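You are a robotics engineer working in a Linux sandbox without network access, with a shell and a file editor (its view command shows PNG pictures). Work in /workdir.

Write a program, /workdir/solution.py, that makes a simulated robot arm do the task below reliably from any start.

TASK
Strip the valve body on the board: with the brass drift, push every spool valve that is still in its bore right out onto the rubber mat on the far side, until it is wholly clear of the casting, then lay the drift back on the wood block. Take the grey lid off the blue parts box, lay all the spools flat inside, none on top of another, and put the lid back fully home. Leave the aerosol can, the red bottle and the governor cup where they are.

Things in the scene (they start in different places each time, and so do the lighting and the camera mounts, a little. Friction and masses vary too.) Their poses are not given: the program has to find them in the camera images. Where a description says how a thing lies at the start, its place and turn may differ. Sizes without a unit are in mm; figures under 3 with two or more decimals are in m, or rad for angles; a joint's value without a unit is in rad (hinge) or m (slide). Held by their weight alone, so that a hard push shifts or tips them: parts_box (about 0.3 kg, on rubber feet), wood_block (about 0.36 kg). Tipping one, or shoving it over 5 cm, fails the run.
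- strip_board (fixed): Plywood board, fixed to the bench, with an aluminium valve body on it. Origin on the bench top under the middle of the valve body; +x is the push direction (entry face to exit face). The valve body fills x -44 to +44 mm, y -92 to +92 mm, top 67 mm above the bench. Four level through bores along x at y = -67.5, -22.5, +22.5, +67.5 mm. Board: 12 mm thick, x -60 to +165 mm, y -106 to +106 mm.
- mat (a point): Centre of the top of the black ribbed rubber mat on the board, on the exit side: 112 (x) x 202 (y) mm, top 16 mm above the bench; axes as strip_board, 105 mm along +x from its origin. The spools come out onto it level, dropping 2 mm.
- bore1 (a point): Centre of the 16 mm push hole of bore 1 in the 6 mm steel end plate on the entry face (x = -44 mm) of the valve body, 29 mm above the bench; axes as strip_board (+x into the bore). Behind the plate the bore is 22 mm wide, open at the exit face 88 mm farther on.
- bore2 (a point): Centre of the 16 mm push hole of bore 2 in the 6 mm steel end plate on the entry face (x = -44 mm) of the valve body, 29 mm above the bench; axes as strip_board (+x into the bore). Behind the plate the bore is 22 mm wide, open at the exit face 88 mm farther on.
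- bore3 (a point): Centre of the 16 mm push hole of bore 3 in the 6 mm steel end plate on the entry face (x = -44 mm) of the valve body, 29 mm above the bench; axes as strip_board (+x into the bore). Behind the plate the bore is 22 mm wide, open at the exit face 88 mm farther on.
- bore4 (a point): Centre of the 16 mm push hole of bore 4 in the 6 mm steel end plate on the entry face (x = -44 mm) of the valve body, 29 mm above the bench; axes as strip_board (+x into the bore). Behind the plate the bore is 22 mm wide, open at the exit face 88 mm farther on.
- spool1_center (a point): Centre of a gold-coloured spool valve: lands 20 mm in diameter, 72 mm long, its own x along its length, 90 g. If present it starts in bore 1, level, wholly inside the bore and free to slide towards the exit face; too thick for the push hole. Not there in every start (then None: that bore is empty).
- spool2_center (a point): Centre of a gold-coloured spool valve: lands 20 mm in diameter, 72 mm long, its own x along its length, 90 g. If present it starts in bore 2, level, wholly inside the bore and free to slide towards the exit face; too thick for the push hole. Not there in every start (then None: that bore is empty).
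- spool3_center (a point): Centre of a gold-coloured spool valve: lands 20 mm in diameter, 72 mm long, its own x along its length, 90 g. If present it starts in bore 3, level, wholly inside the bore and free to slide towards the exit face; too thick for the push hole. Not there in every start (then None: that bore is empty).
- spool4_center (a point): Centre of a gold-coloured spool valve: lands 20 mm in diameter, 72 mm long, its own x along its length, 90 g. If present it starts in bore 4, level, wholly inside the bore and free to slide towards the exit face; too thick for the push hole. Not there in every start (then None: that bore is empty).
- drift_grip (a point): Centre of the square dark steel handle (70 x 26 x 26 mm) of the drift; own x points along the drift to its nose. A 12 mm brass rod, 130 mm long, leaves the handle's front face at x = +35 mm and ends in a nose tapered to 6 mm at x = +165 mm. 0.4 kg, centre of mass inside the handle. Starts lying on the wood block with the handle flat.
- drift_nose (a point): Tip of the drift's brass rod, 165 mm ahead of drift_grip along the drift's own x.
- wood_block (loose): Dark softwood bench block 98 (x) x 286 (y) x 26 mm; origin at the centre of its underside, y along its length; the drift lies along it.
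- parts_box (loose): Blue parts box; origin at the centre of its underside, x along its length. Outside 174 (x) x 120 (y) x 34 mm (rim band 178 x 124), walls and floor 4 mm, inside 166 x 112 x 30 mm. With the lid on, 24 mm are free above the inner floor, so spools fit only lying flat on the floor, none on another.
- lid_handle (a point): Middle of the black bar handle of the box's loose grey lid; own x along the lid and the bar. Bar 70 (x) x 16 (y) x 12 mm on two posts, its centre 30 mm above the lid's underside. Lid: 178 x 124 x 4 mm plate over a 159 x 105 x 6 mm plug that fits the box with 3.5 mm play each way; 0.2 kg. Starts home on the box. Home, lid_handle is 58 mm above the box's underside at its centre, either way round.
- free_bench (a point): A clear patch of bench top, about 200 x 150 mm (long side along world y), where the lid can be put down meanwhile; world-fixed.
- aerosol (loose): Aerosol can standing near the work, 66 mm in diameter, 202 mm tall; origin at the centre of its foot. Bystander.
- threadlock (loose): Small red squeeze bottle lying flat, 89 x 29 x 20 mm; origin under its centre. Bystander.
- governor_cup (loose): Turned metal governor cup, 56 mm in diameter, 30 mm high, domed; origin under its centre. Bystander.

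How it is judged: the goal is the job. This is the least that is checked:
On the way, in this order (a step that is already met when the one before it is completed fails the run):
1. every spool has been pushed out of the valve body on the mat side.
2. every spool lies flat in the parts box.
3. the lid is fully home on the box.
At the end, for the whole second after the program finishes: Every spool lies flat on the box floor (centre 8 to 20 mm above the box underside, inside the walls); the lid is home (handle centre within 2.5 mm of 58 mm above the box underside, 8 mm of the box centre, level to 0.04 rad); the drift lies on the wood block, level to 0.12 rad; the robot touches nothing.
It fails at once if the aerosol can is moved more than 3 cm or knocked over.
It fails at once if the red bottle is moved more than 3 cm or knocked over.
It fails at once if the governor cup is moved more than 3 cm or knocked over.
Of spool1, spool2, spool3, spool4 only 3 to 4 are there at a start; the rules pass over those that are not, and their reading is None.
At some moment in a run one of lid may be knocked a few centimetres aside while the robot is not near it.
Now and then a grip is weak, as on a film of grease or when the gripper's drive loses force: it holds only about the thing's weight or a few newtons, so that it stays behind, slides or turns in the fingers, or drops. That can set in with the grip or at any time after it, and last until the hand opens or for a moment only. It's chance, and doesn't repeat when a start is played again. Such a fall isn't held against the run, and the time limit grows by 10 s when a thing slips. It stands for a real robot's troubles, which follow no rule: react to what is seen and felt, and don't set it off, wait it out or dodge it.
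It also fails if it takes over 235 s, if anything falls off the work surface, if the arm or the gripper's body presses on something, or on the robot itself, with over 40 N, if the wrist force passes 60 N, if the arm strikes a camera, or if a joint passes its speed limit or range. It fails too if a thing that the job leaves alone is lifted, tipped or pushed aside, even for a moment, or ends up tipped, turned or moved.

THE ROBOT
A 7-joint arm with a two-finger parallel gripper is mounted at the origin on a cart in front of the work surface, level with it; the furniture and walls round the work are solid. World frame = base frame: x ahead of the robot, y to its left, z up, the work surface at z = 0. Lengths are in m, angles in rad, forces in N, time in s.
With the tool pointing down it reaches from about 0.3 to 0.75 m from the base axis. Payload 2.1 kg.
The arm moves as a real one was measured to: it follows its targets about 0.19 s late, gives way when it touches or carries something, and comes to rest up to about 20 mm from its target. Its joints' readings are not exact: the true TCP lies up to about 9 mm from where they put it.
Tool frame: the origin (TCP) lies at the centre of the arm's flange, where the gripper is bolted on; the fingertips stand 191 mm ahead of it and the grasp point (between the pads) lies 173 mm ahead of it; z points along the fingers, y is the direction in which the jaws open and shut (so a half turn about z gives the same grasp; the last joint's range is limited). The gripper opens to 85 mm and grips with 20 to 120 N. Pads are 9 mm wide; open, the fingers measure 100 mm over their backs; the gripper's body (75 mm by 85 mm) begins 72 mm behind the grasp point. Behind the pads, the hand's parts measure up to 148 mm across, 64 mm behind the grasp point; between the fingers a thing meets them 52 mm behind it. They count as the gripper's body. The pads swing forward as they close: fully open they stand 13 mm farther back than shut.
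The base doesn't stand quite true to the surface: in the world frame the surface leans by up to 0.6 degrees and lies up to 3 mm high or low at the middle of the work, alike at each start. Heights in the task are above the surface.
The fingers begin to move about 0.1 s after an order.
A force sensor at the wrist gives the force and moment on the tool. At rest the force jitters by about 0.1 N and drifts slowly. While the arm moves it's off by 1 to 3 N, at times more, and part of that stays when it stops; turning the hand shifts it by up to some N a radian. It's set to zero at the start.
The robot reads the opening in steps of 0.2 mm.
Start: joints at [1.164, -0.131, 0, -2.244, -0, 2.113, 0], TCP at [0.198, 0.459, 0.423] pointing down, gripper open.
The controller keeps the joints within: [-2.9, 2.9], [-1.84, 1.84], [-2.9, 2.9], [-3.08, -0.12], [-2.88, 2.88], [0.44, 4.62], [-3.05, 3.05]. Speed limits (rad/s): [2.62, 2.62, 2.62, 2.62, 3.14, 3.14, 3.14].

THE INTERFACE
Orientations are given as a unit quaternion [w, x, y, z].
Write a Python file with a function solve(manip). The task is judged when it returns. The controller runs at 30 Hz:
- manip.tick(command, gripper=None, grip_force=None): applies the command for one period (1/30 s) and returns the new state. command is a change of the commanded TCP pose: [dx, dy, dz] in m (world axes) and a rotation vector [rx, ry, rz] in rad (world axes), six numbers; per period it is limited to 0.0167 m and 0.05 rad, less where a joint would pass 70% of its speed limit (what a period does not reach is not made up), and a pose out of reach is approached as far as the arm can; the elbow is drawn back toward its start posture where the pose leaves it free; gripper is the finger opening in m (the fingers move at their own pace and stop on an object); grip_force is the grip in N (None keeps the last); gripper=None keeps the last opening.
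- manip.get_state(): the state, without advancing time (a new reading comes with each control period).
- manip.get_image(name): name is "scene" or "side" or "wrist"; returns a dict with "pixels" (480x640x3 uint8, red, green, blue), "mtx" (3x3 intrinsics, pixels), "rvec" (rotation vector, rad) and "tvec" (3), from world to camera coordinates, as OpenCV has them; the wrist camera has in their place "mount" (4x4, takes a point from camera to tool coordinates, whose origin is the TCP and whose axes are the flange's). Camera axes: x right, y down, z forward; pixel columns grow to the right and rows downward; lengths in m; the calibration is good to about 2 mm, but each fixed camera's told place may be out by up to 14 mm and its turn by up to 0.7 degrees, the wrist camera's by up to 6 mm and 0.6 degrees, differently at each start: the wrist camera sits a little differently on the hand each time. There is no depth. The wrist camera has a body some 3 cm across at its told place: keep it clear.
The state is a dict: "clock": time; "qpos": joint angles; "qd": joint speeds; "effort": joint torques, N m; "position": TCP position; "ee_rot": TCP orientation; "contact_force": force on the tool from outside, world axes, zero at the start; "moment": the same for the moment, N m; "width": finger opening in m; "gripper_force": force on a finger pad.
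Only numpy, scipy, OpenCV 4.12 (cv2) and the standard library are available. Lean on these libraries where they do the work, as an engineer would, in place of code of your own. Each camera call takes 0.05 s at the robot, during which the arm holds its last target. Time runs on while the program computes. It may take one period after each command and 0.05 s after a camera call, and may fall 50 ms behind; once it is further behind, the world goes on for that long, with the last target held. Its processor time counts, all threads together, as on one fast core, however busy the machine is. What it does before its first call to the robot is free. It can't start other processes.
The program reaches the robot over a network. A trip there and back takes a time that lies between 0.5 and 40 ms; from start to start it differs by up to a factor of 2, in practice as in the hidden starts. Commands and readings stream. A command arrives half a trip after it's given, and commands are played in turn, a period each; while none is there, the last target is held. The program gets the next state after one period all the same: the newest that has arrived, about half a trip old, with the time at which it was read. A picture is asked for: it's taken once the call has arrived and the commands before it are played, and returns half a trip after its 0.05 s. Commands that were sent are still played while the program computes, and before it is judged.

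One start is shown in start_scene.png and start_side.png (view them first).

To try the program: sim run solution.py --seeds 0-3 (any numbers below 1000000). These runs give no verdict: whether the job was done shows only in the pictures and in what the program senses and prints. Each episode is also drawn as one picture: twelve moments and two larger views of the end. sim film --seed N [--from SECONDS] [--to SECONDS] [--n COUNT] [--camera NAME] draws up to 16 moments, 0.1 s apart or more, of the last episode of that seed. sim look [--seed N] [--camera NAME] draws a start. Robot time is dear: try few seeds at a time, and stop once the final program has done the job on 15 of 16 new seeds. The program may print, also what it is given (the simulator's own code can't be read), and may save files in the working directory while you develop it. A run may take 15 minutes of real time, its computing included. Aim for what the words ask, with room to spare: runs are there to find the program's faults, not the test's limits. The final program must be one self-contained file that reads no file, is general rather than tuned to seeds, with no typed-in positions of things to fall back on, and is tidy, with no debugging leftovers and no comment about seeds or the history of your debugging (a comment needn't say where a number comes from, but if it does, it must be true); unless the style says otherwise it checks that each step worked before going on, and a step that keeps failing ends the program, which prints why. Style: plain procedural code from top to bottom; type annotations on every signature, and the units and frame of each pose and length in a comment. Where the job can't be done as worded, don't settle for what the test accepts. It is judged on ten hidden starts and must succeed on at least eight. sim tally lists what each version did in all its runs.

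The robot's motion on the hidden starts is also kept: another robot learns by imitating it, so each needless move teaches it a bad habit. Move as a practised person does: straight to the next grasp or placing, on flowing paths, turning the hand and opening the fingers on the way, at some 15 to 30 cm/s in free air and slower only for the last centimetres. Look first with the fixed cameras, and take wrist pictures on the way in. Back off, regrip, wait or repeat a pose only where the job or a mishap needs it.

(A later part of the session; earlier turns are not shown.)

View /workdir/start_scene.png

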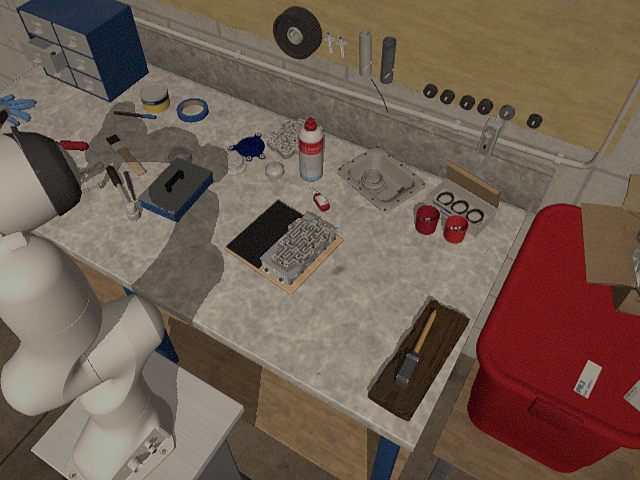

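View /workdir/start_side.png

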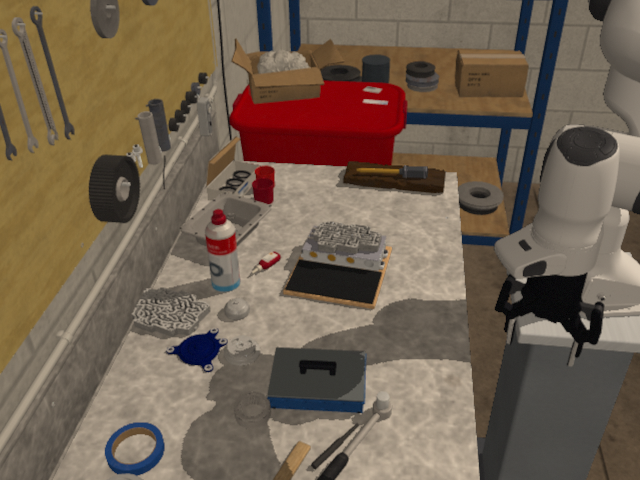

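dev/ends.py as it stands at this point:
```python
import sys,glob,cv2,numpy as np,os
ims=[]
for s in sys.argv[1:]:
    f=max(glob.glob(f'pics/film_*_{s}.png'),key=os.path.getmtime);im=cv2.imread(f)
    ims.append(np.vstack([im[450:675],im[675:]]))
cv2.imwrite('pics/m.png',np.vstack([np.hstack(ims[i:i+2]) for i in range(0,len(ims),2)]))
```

Call bash:
```json
{"restart": true}
```

```bash
cd /workdir; grep -n "0.0032\|0.0033\|def fit_lid\|def bare_rim\|note(" solution.py; wc -l solution.py; python3 -m py_compile solution.py && echo compiles; timeout 30 sim tally | tail -6; ls -lt pics | head -8; pgrep -af "sim run"
```

```text
1298:def fit_lid(view: View, guess: Array, doubt: Sequence[float]) -> tuple[Array, float]:
1453:def bare_rim(job: Job, view: View) -> float:
1494:    return (share > 0.55 and max(abs(x), abs(y)) < 0.0032 and (z - 0.002 + felt_height) / 2 < 0.003
1495:            and bare_rim(job, view) < 0.0033)
1809 solution.py
compiles
version 18, dev/run.py: 4 runs, on seeds 200,204-206; peak wrist force 19 N, highest fall 0 mm, largest shift of a thing to be left alone 0 mm
version 19, solution.py: 12 runs, on seeds 300-311; peak wrist force 15 N, highest fall 3 mm, largest shift of a thing to be left alone 0 mm
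version 20, dev/run.py: 1 runs, on seeds 301; peak wrist force 5 N, highest fall 0 mm, largest shift of a thing to be left alone 0 mm
version 21, dev/run.py: 1 runs, on seeds 311; peak wrist force 8 N, highest fall 0 mm, largest shift of a thing to be left alone 0 mm
version 22, dev/run.py: 1 runs, on seeds 311; peak wrist force 6 N, highest fall 0 mm, largest shift of a thing to be left alone 0 mm
version 23, solution.py as it stands: 4 runs, on seeds 400-403; peak wrist force 14 N, highest fall 1 mm, largest shift of a thing to be left alone 0 mm
total 85292
-rw-r--r-- 1 agent agent  243861 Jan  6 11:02 m2.png
-rw-r--r-- 1 agent agent 2195741 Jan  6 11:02 m.png
-rw-r--r-- 1 agent agent 1111330 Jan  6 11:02 film_51_311.png
-rw-r--r-- 1 agent agent 1110972 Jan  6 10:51 film_50_311.png
-rw-r--r-- 1 agent agent  888303 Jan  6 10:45 part_3_311.png
-rw-r--r-- 1 agent agent 1114028 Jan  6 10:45 film_49_311.png
-rw-r--r-- 1 agent agent 1149409 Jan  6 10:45 film_49_310.png
```

```bash
cd /workdir && for d in $(ls -dt /tmp/bash_jobs.*/* | head -5); do grep -l "seed 40" $d/stdout 2>/dev/null && grep -A8 "^seed 40" $d/stdout; done; for s in 400 401 402 403; do timeout 25 sim film --seed $s --from 45 --n 8 --camera wrist; done
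```

```text
picture: /workdir/pics/part_4_400.png
picture: /workdir/pics/part_5_401.png
picture: /workdir/pics/part_6_402.png
picture: /workdir/pics/part_7_403.png
```

```bash
cd /workdir && (timeout 420 sim run solution.py --seeds 404-407 > /tmp/r404.txt 2>&1 &) ; for s in 400 401 402 403; do timeout 20 sim film --seed $s --from 30 --n 8 --camera scene; done; python3 - <<'E'
import cv2,glob,os,numpy as np
rows=[]
for s in (400,401,402,403):
    f=sorted(glob.glob(f'pics/part_*_{s}.png'),key=os.path.getmtime)
    rows.append(np.hstack([cv2.imread(p) for p in f[-2:]]))
cv2.imwrite('pics/m.png',np.vstack(rows))
E
```

View /workdir/pics/m.png

```text
picture: /workdir/pics/part_8_400.png
picture: /workdir/pics/part_9_401.png
picture: /workdir/pics/part_10_402.png
picture: /workdir/pics/part_11_403.png
```

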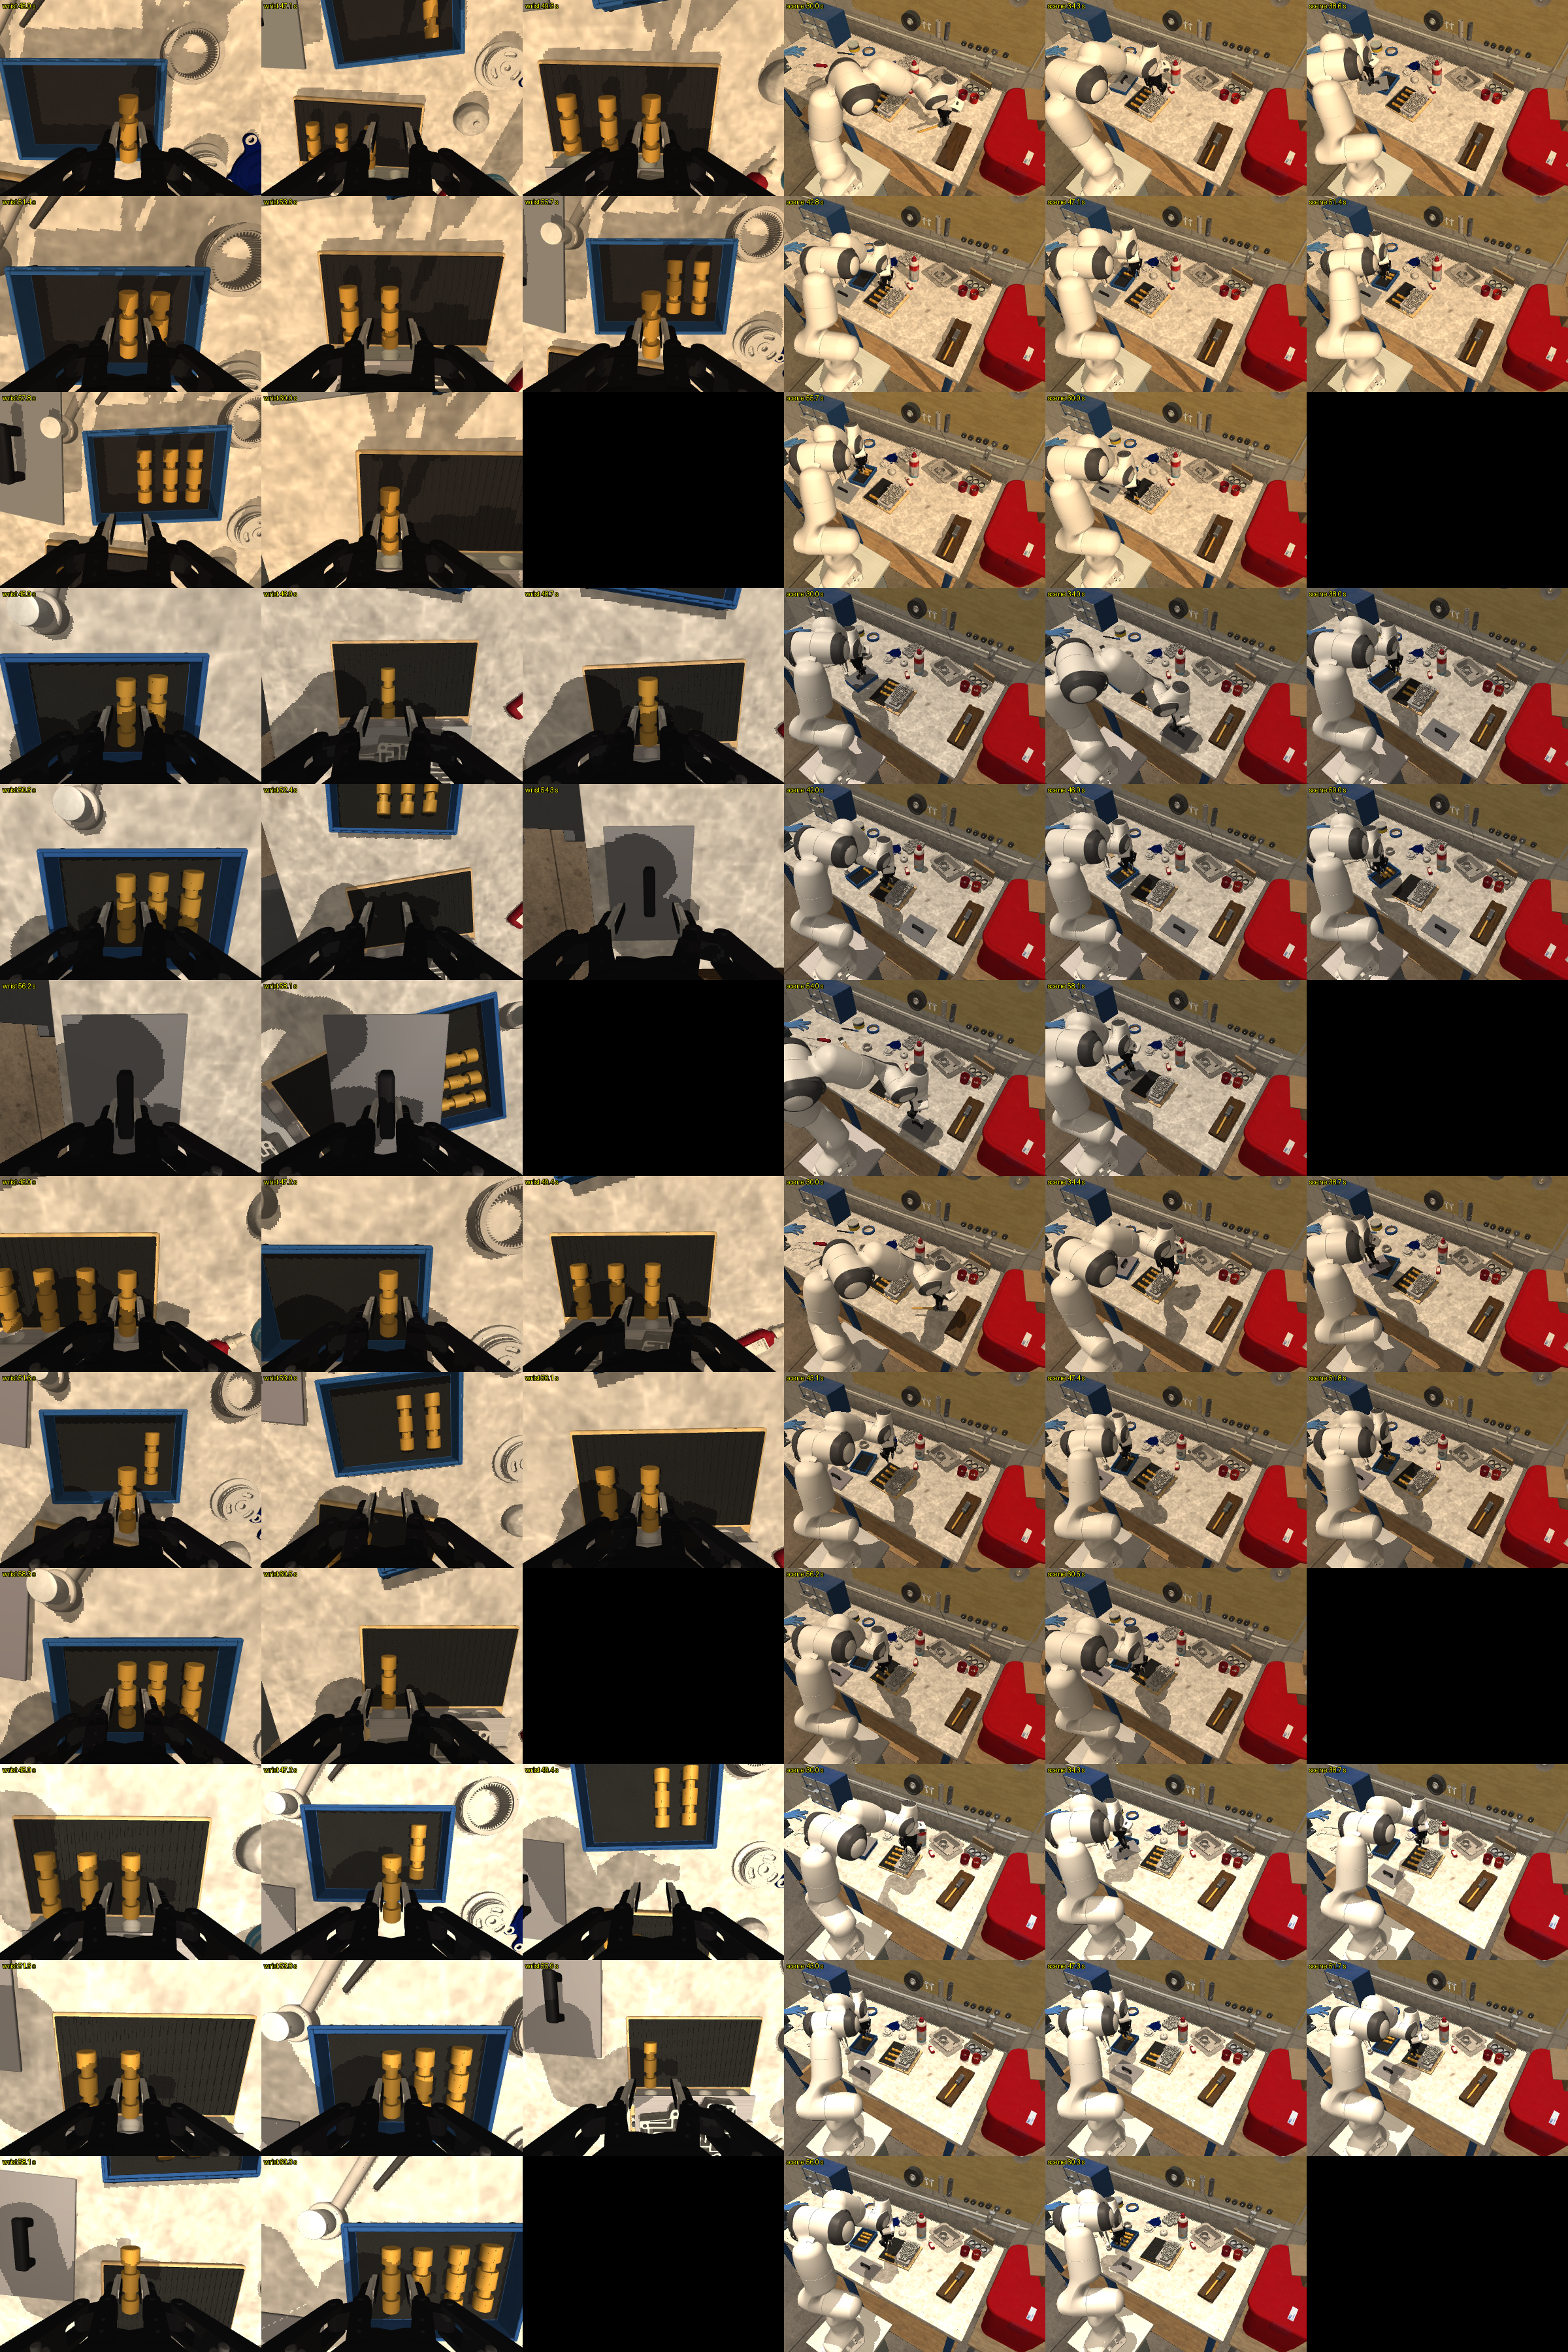

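```bash
cd /workdir && timeout 20 sim film --seed 400 --from 62 --to 75 --n 2 --camera wrist; for i in $(seq 60); do grep -q "^4 run" /tmp/r404.txt && break; pgrep -f "sim run" >/dev/null || break; sleep 4; done; cat /tmp/r404.txt; python3 dev/ends.py 404 405 406 407
```

```text
picture: /workdir/pics/part_12_400.png
Traceback (most recent call last):
  File "/workdir/dev/ends.py", line 4, in <module>
    f=max(glob.glob(f'pics/film_*_{s}.png'),key=os.path.getmtime);im=cv2.imread(f)
ValueError: max() iterable argument is empty
```

```bash
cd /workdir && cat /tmp/r404.txt; pgrep -af "sim" | head; nproc; timeout 20 sim tally | tail -1
```

View /workdir/pics/part_12_400.png

```text
4919 timeout 420 sim run solution.py --seeds 404-407
4
version 23, solution.py as it stands: 6 runs, on seeds 400-403,405,407; peak wrist force 14 N, highest fall 1 mm, largest shift of a thing to be left alone 0 mm
```

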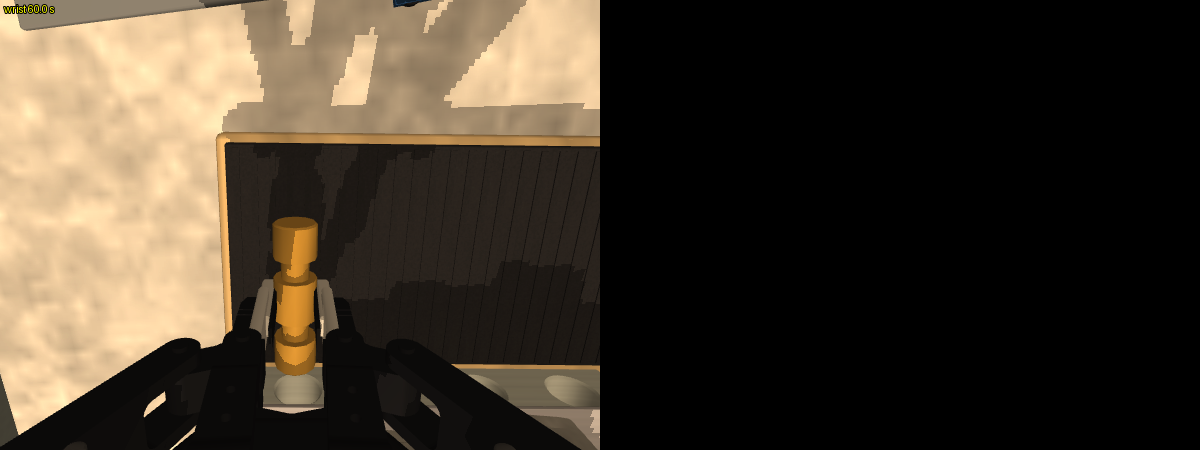

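```bash
cd /workdir && for i in $(seq 40); do pgrep -f "sim.pyc run" >/dev/null || break; sleep 2; done; cat /tmp/r404.txt; python3 dev/ends.py 404 405 406 407; timeout 20 sim tally | tail -1
```

View /workdir/pics/m.png

```text
seed 404: ran (78.73 s, 1.52 s of it while the program computed)
  peaks (forces smoothed over 0.04 s; joint_speed as a share of its limit): {'wrist_N': 12.43, 'joint_speed': 0.39}
  printed:
    the drift slipped
    done: 4 spools boxed, lid home, drift on its block
seed 405: ran (71.43 s, 1.71 s of it while the program computed)
  peaks (forces smoothed over 0.04 s; joint_speed as a share of its limit): {'wrist_N': 7.06, 'joint_speed': 0.42}
  printed:
    done: 4 spools boxed, lid home, drift on its block
seed 406: ran (88.58 s, 1.81 s of it while the program computed)
  peaks (forces smoothed over 0.04 s; joint_speed as a share of its limit): {'wrist_N': 10.35, 'joint_speed': 0.4}
  printed:
    the drift slipped
    a spool lies askew in the box; laying it again
    done: 4 spools boxed, lid home, drift on its block
seed 407: ran (72.83 s, 1.38 s of it while the program computed)
  peaks (forces smoothed over 0.04 s; joint_speed as a share of its limit): {'wrist_N': 8.89, 'joint_speed': 0.41}
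  printed:
    the drift slipped
    done: 4 spools boxed, lid home, drift on its block
seed 404 drawn, picture: /workdir/pics/film_59_404.png
seed 405 drawn, picture: /workdir/pics/film_59_405.png
seed 406 drawn, picture: /workdir/pics/film_59_406.png
seed 407 drawn, picture: /workdir/pics/film_59_407.png
4 run
version 23, solution.py as it stands: 8 runs, on seeds 400-407; peak wrist force 14 N, highest fall 1 mm, largest shift of a thing to be left alone 0 mm
```

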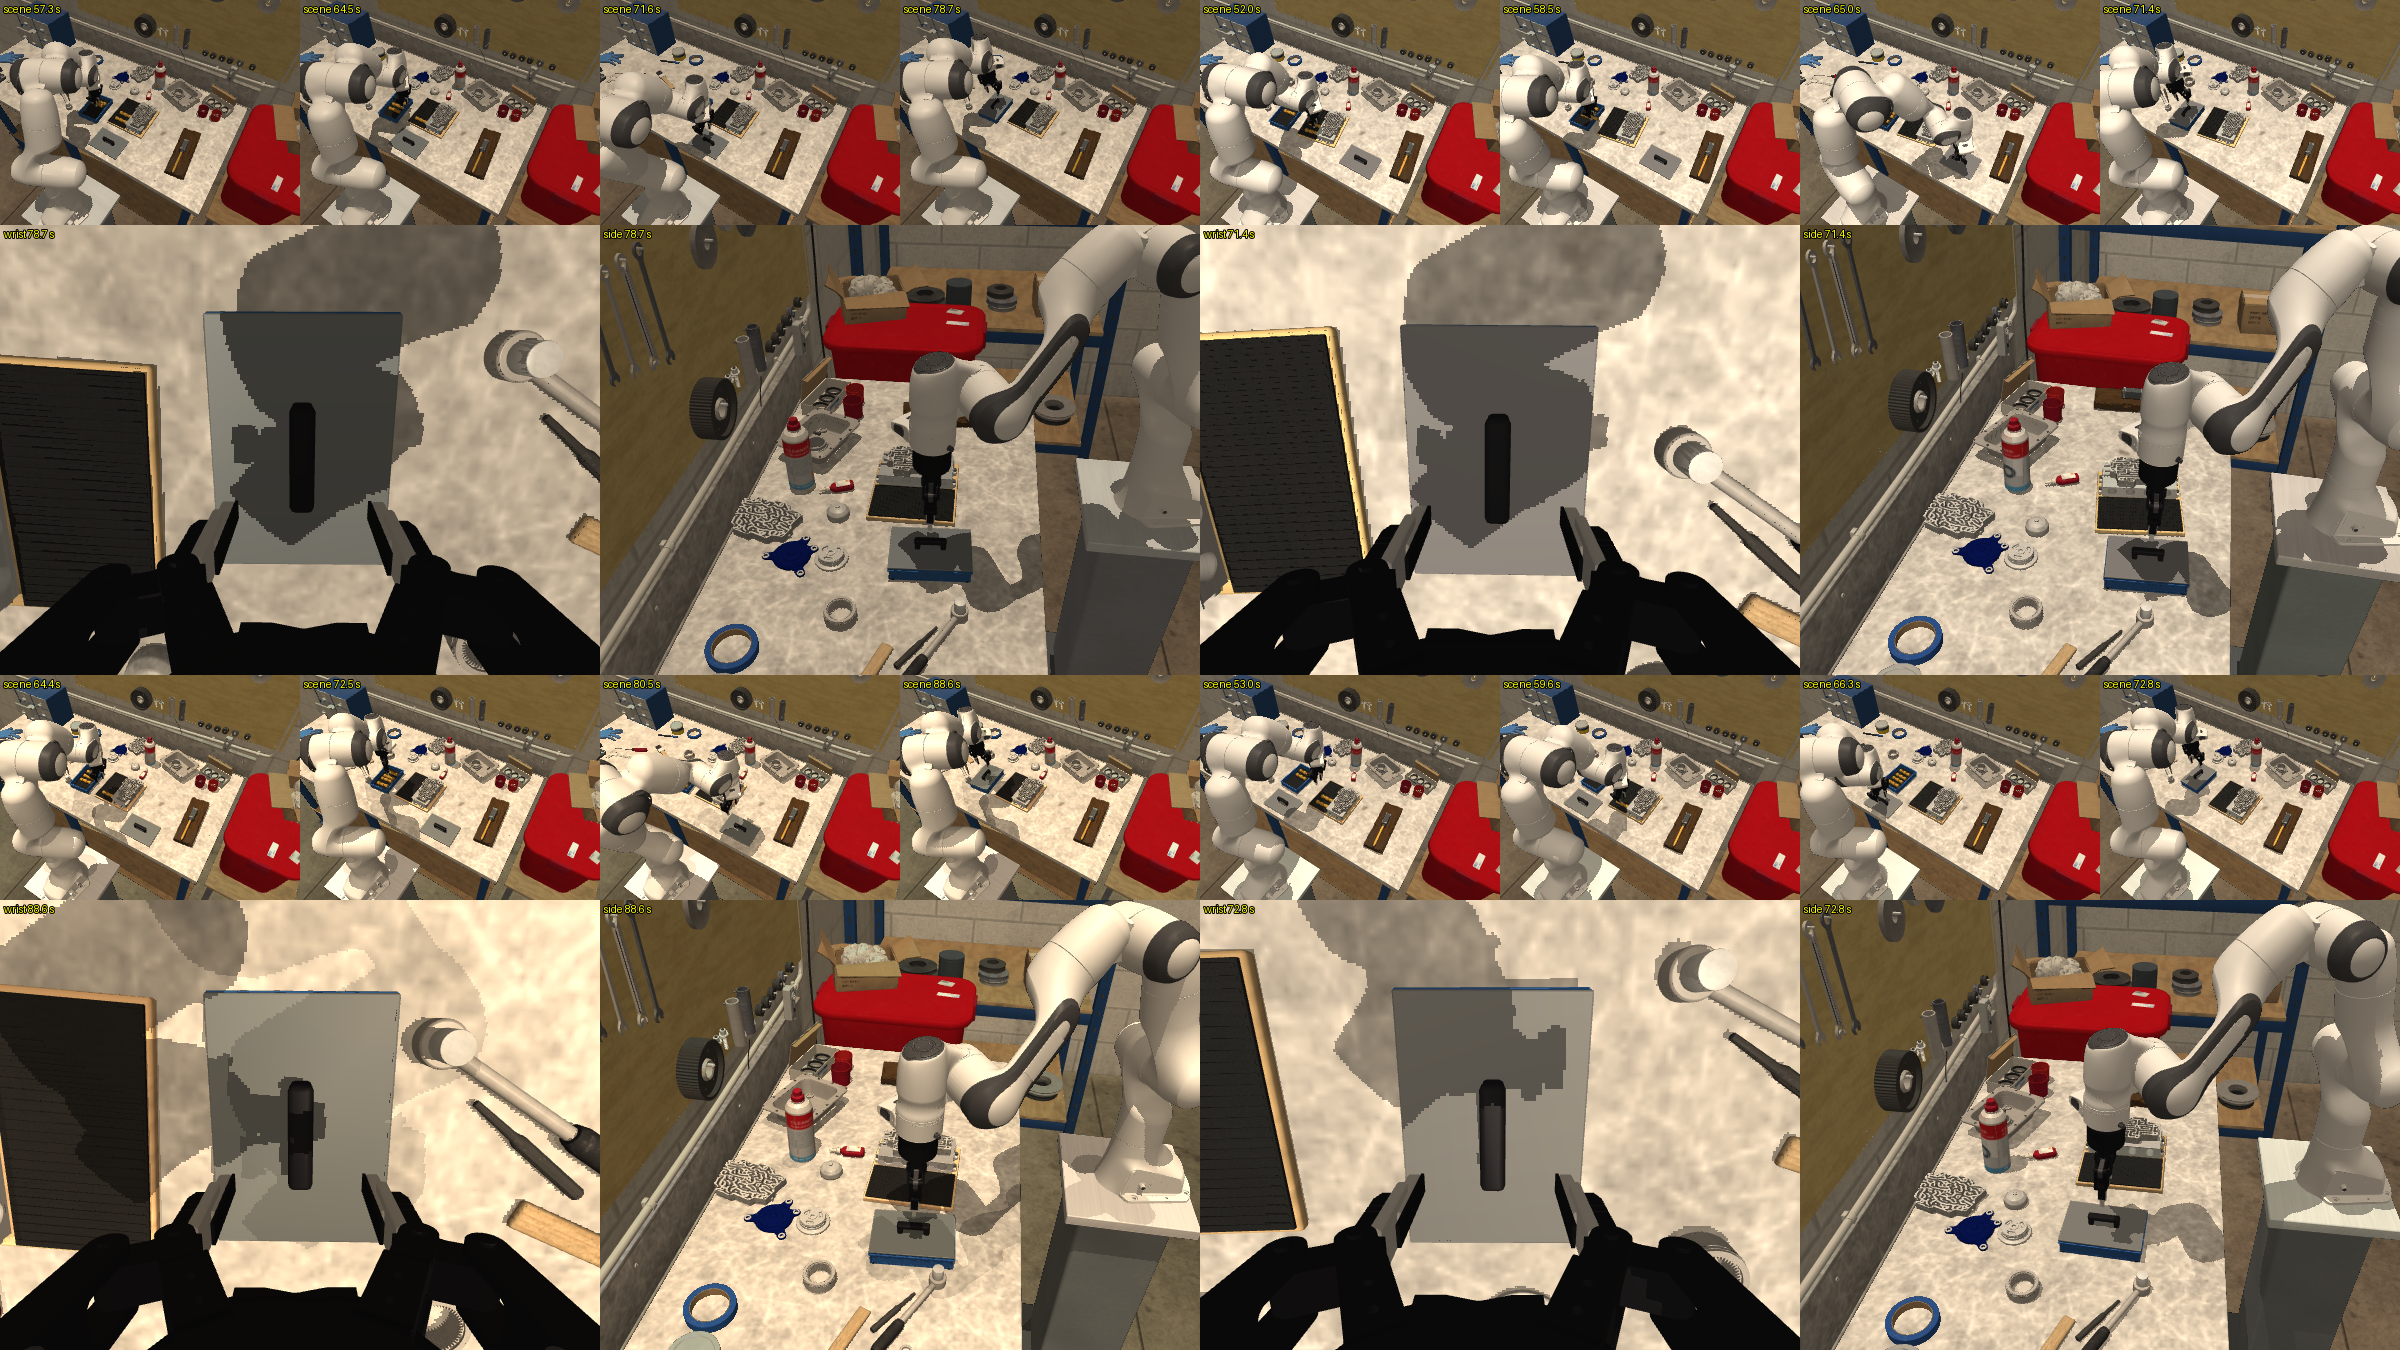

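```bash
cd /workdir && f=$(timeout 30 sim film --seed 406 --from 69 --to 81 --n 9 --camera wrist | sed 's/picture: //') && cp $f pics/m.png; grep -nEi "seed|debug|note\(|open\(|pickle|TODO" solution.py; grep -nE "^(import|from) " solution.py
```

View /workdir/pics/m.png

```text
10:from collections import deque
11:from dataclasses import dataclass, field, replace
12:from itertools import product
13:from typing import Any, Callable, Optional, Sequence
15:import cv2
16:import numpy as np
17:from scipy.optimize import least_squares
18:from scipy.spatial.distance import cdist
19:from scipy.spatial.transform import Rotation
```

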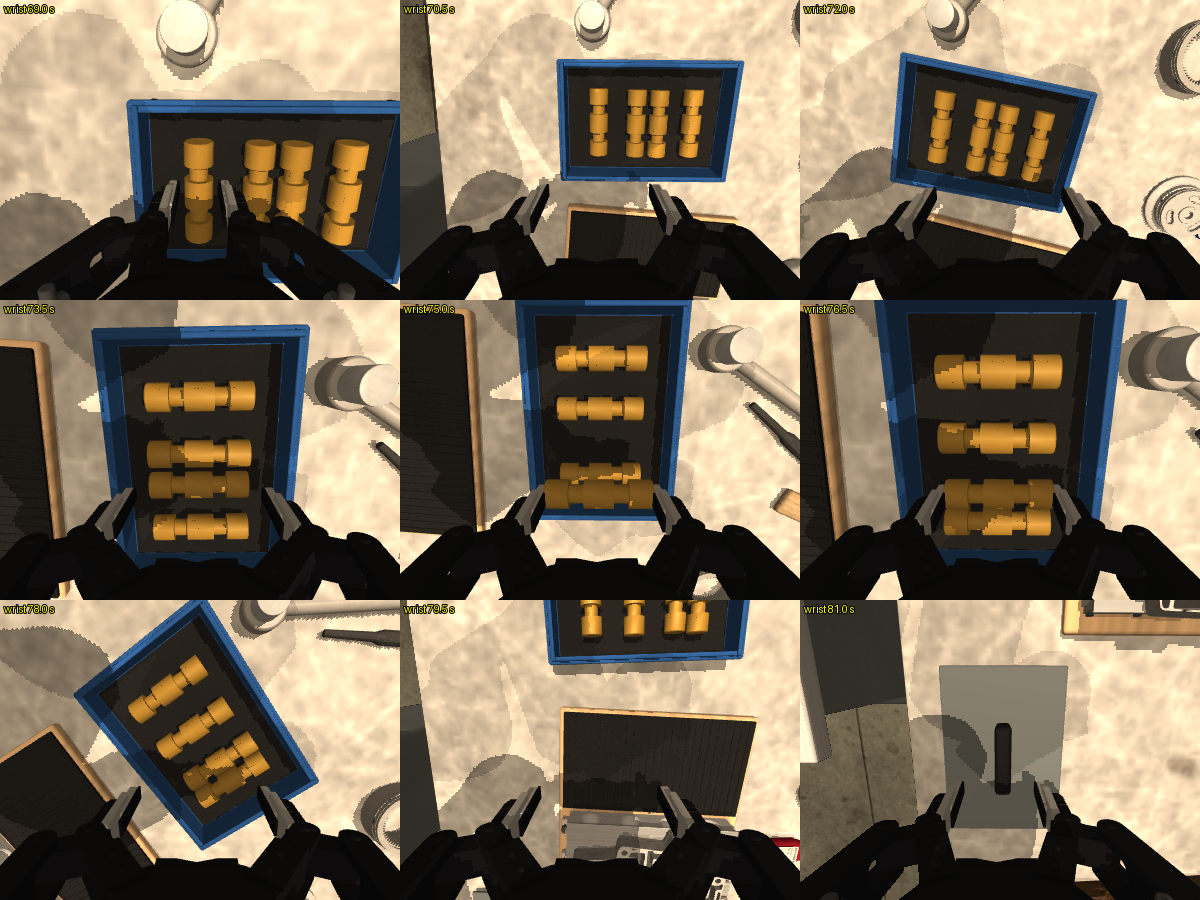

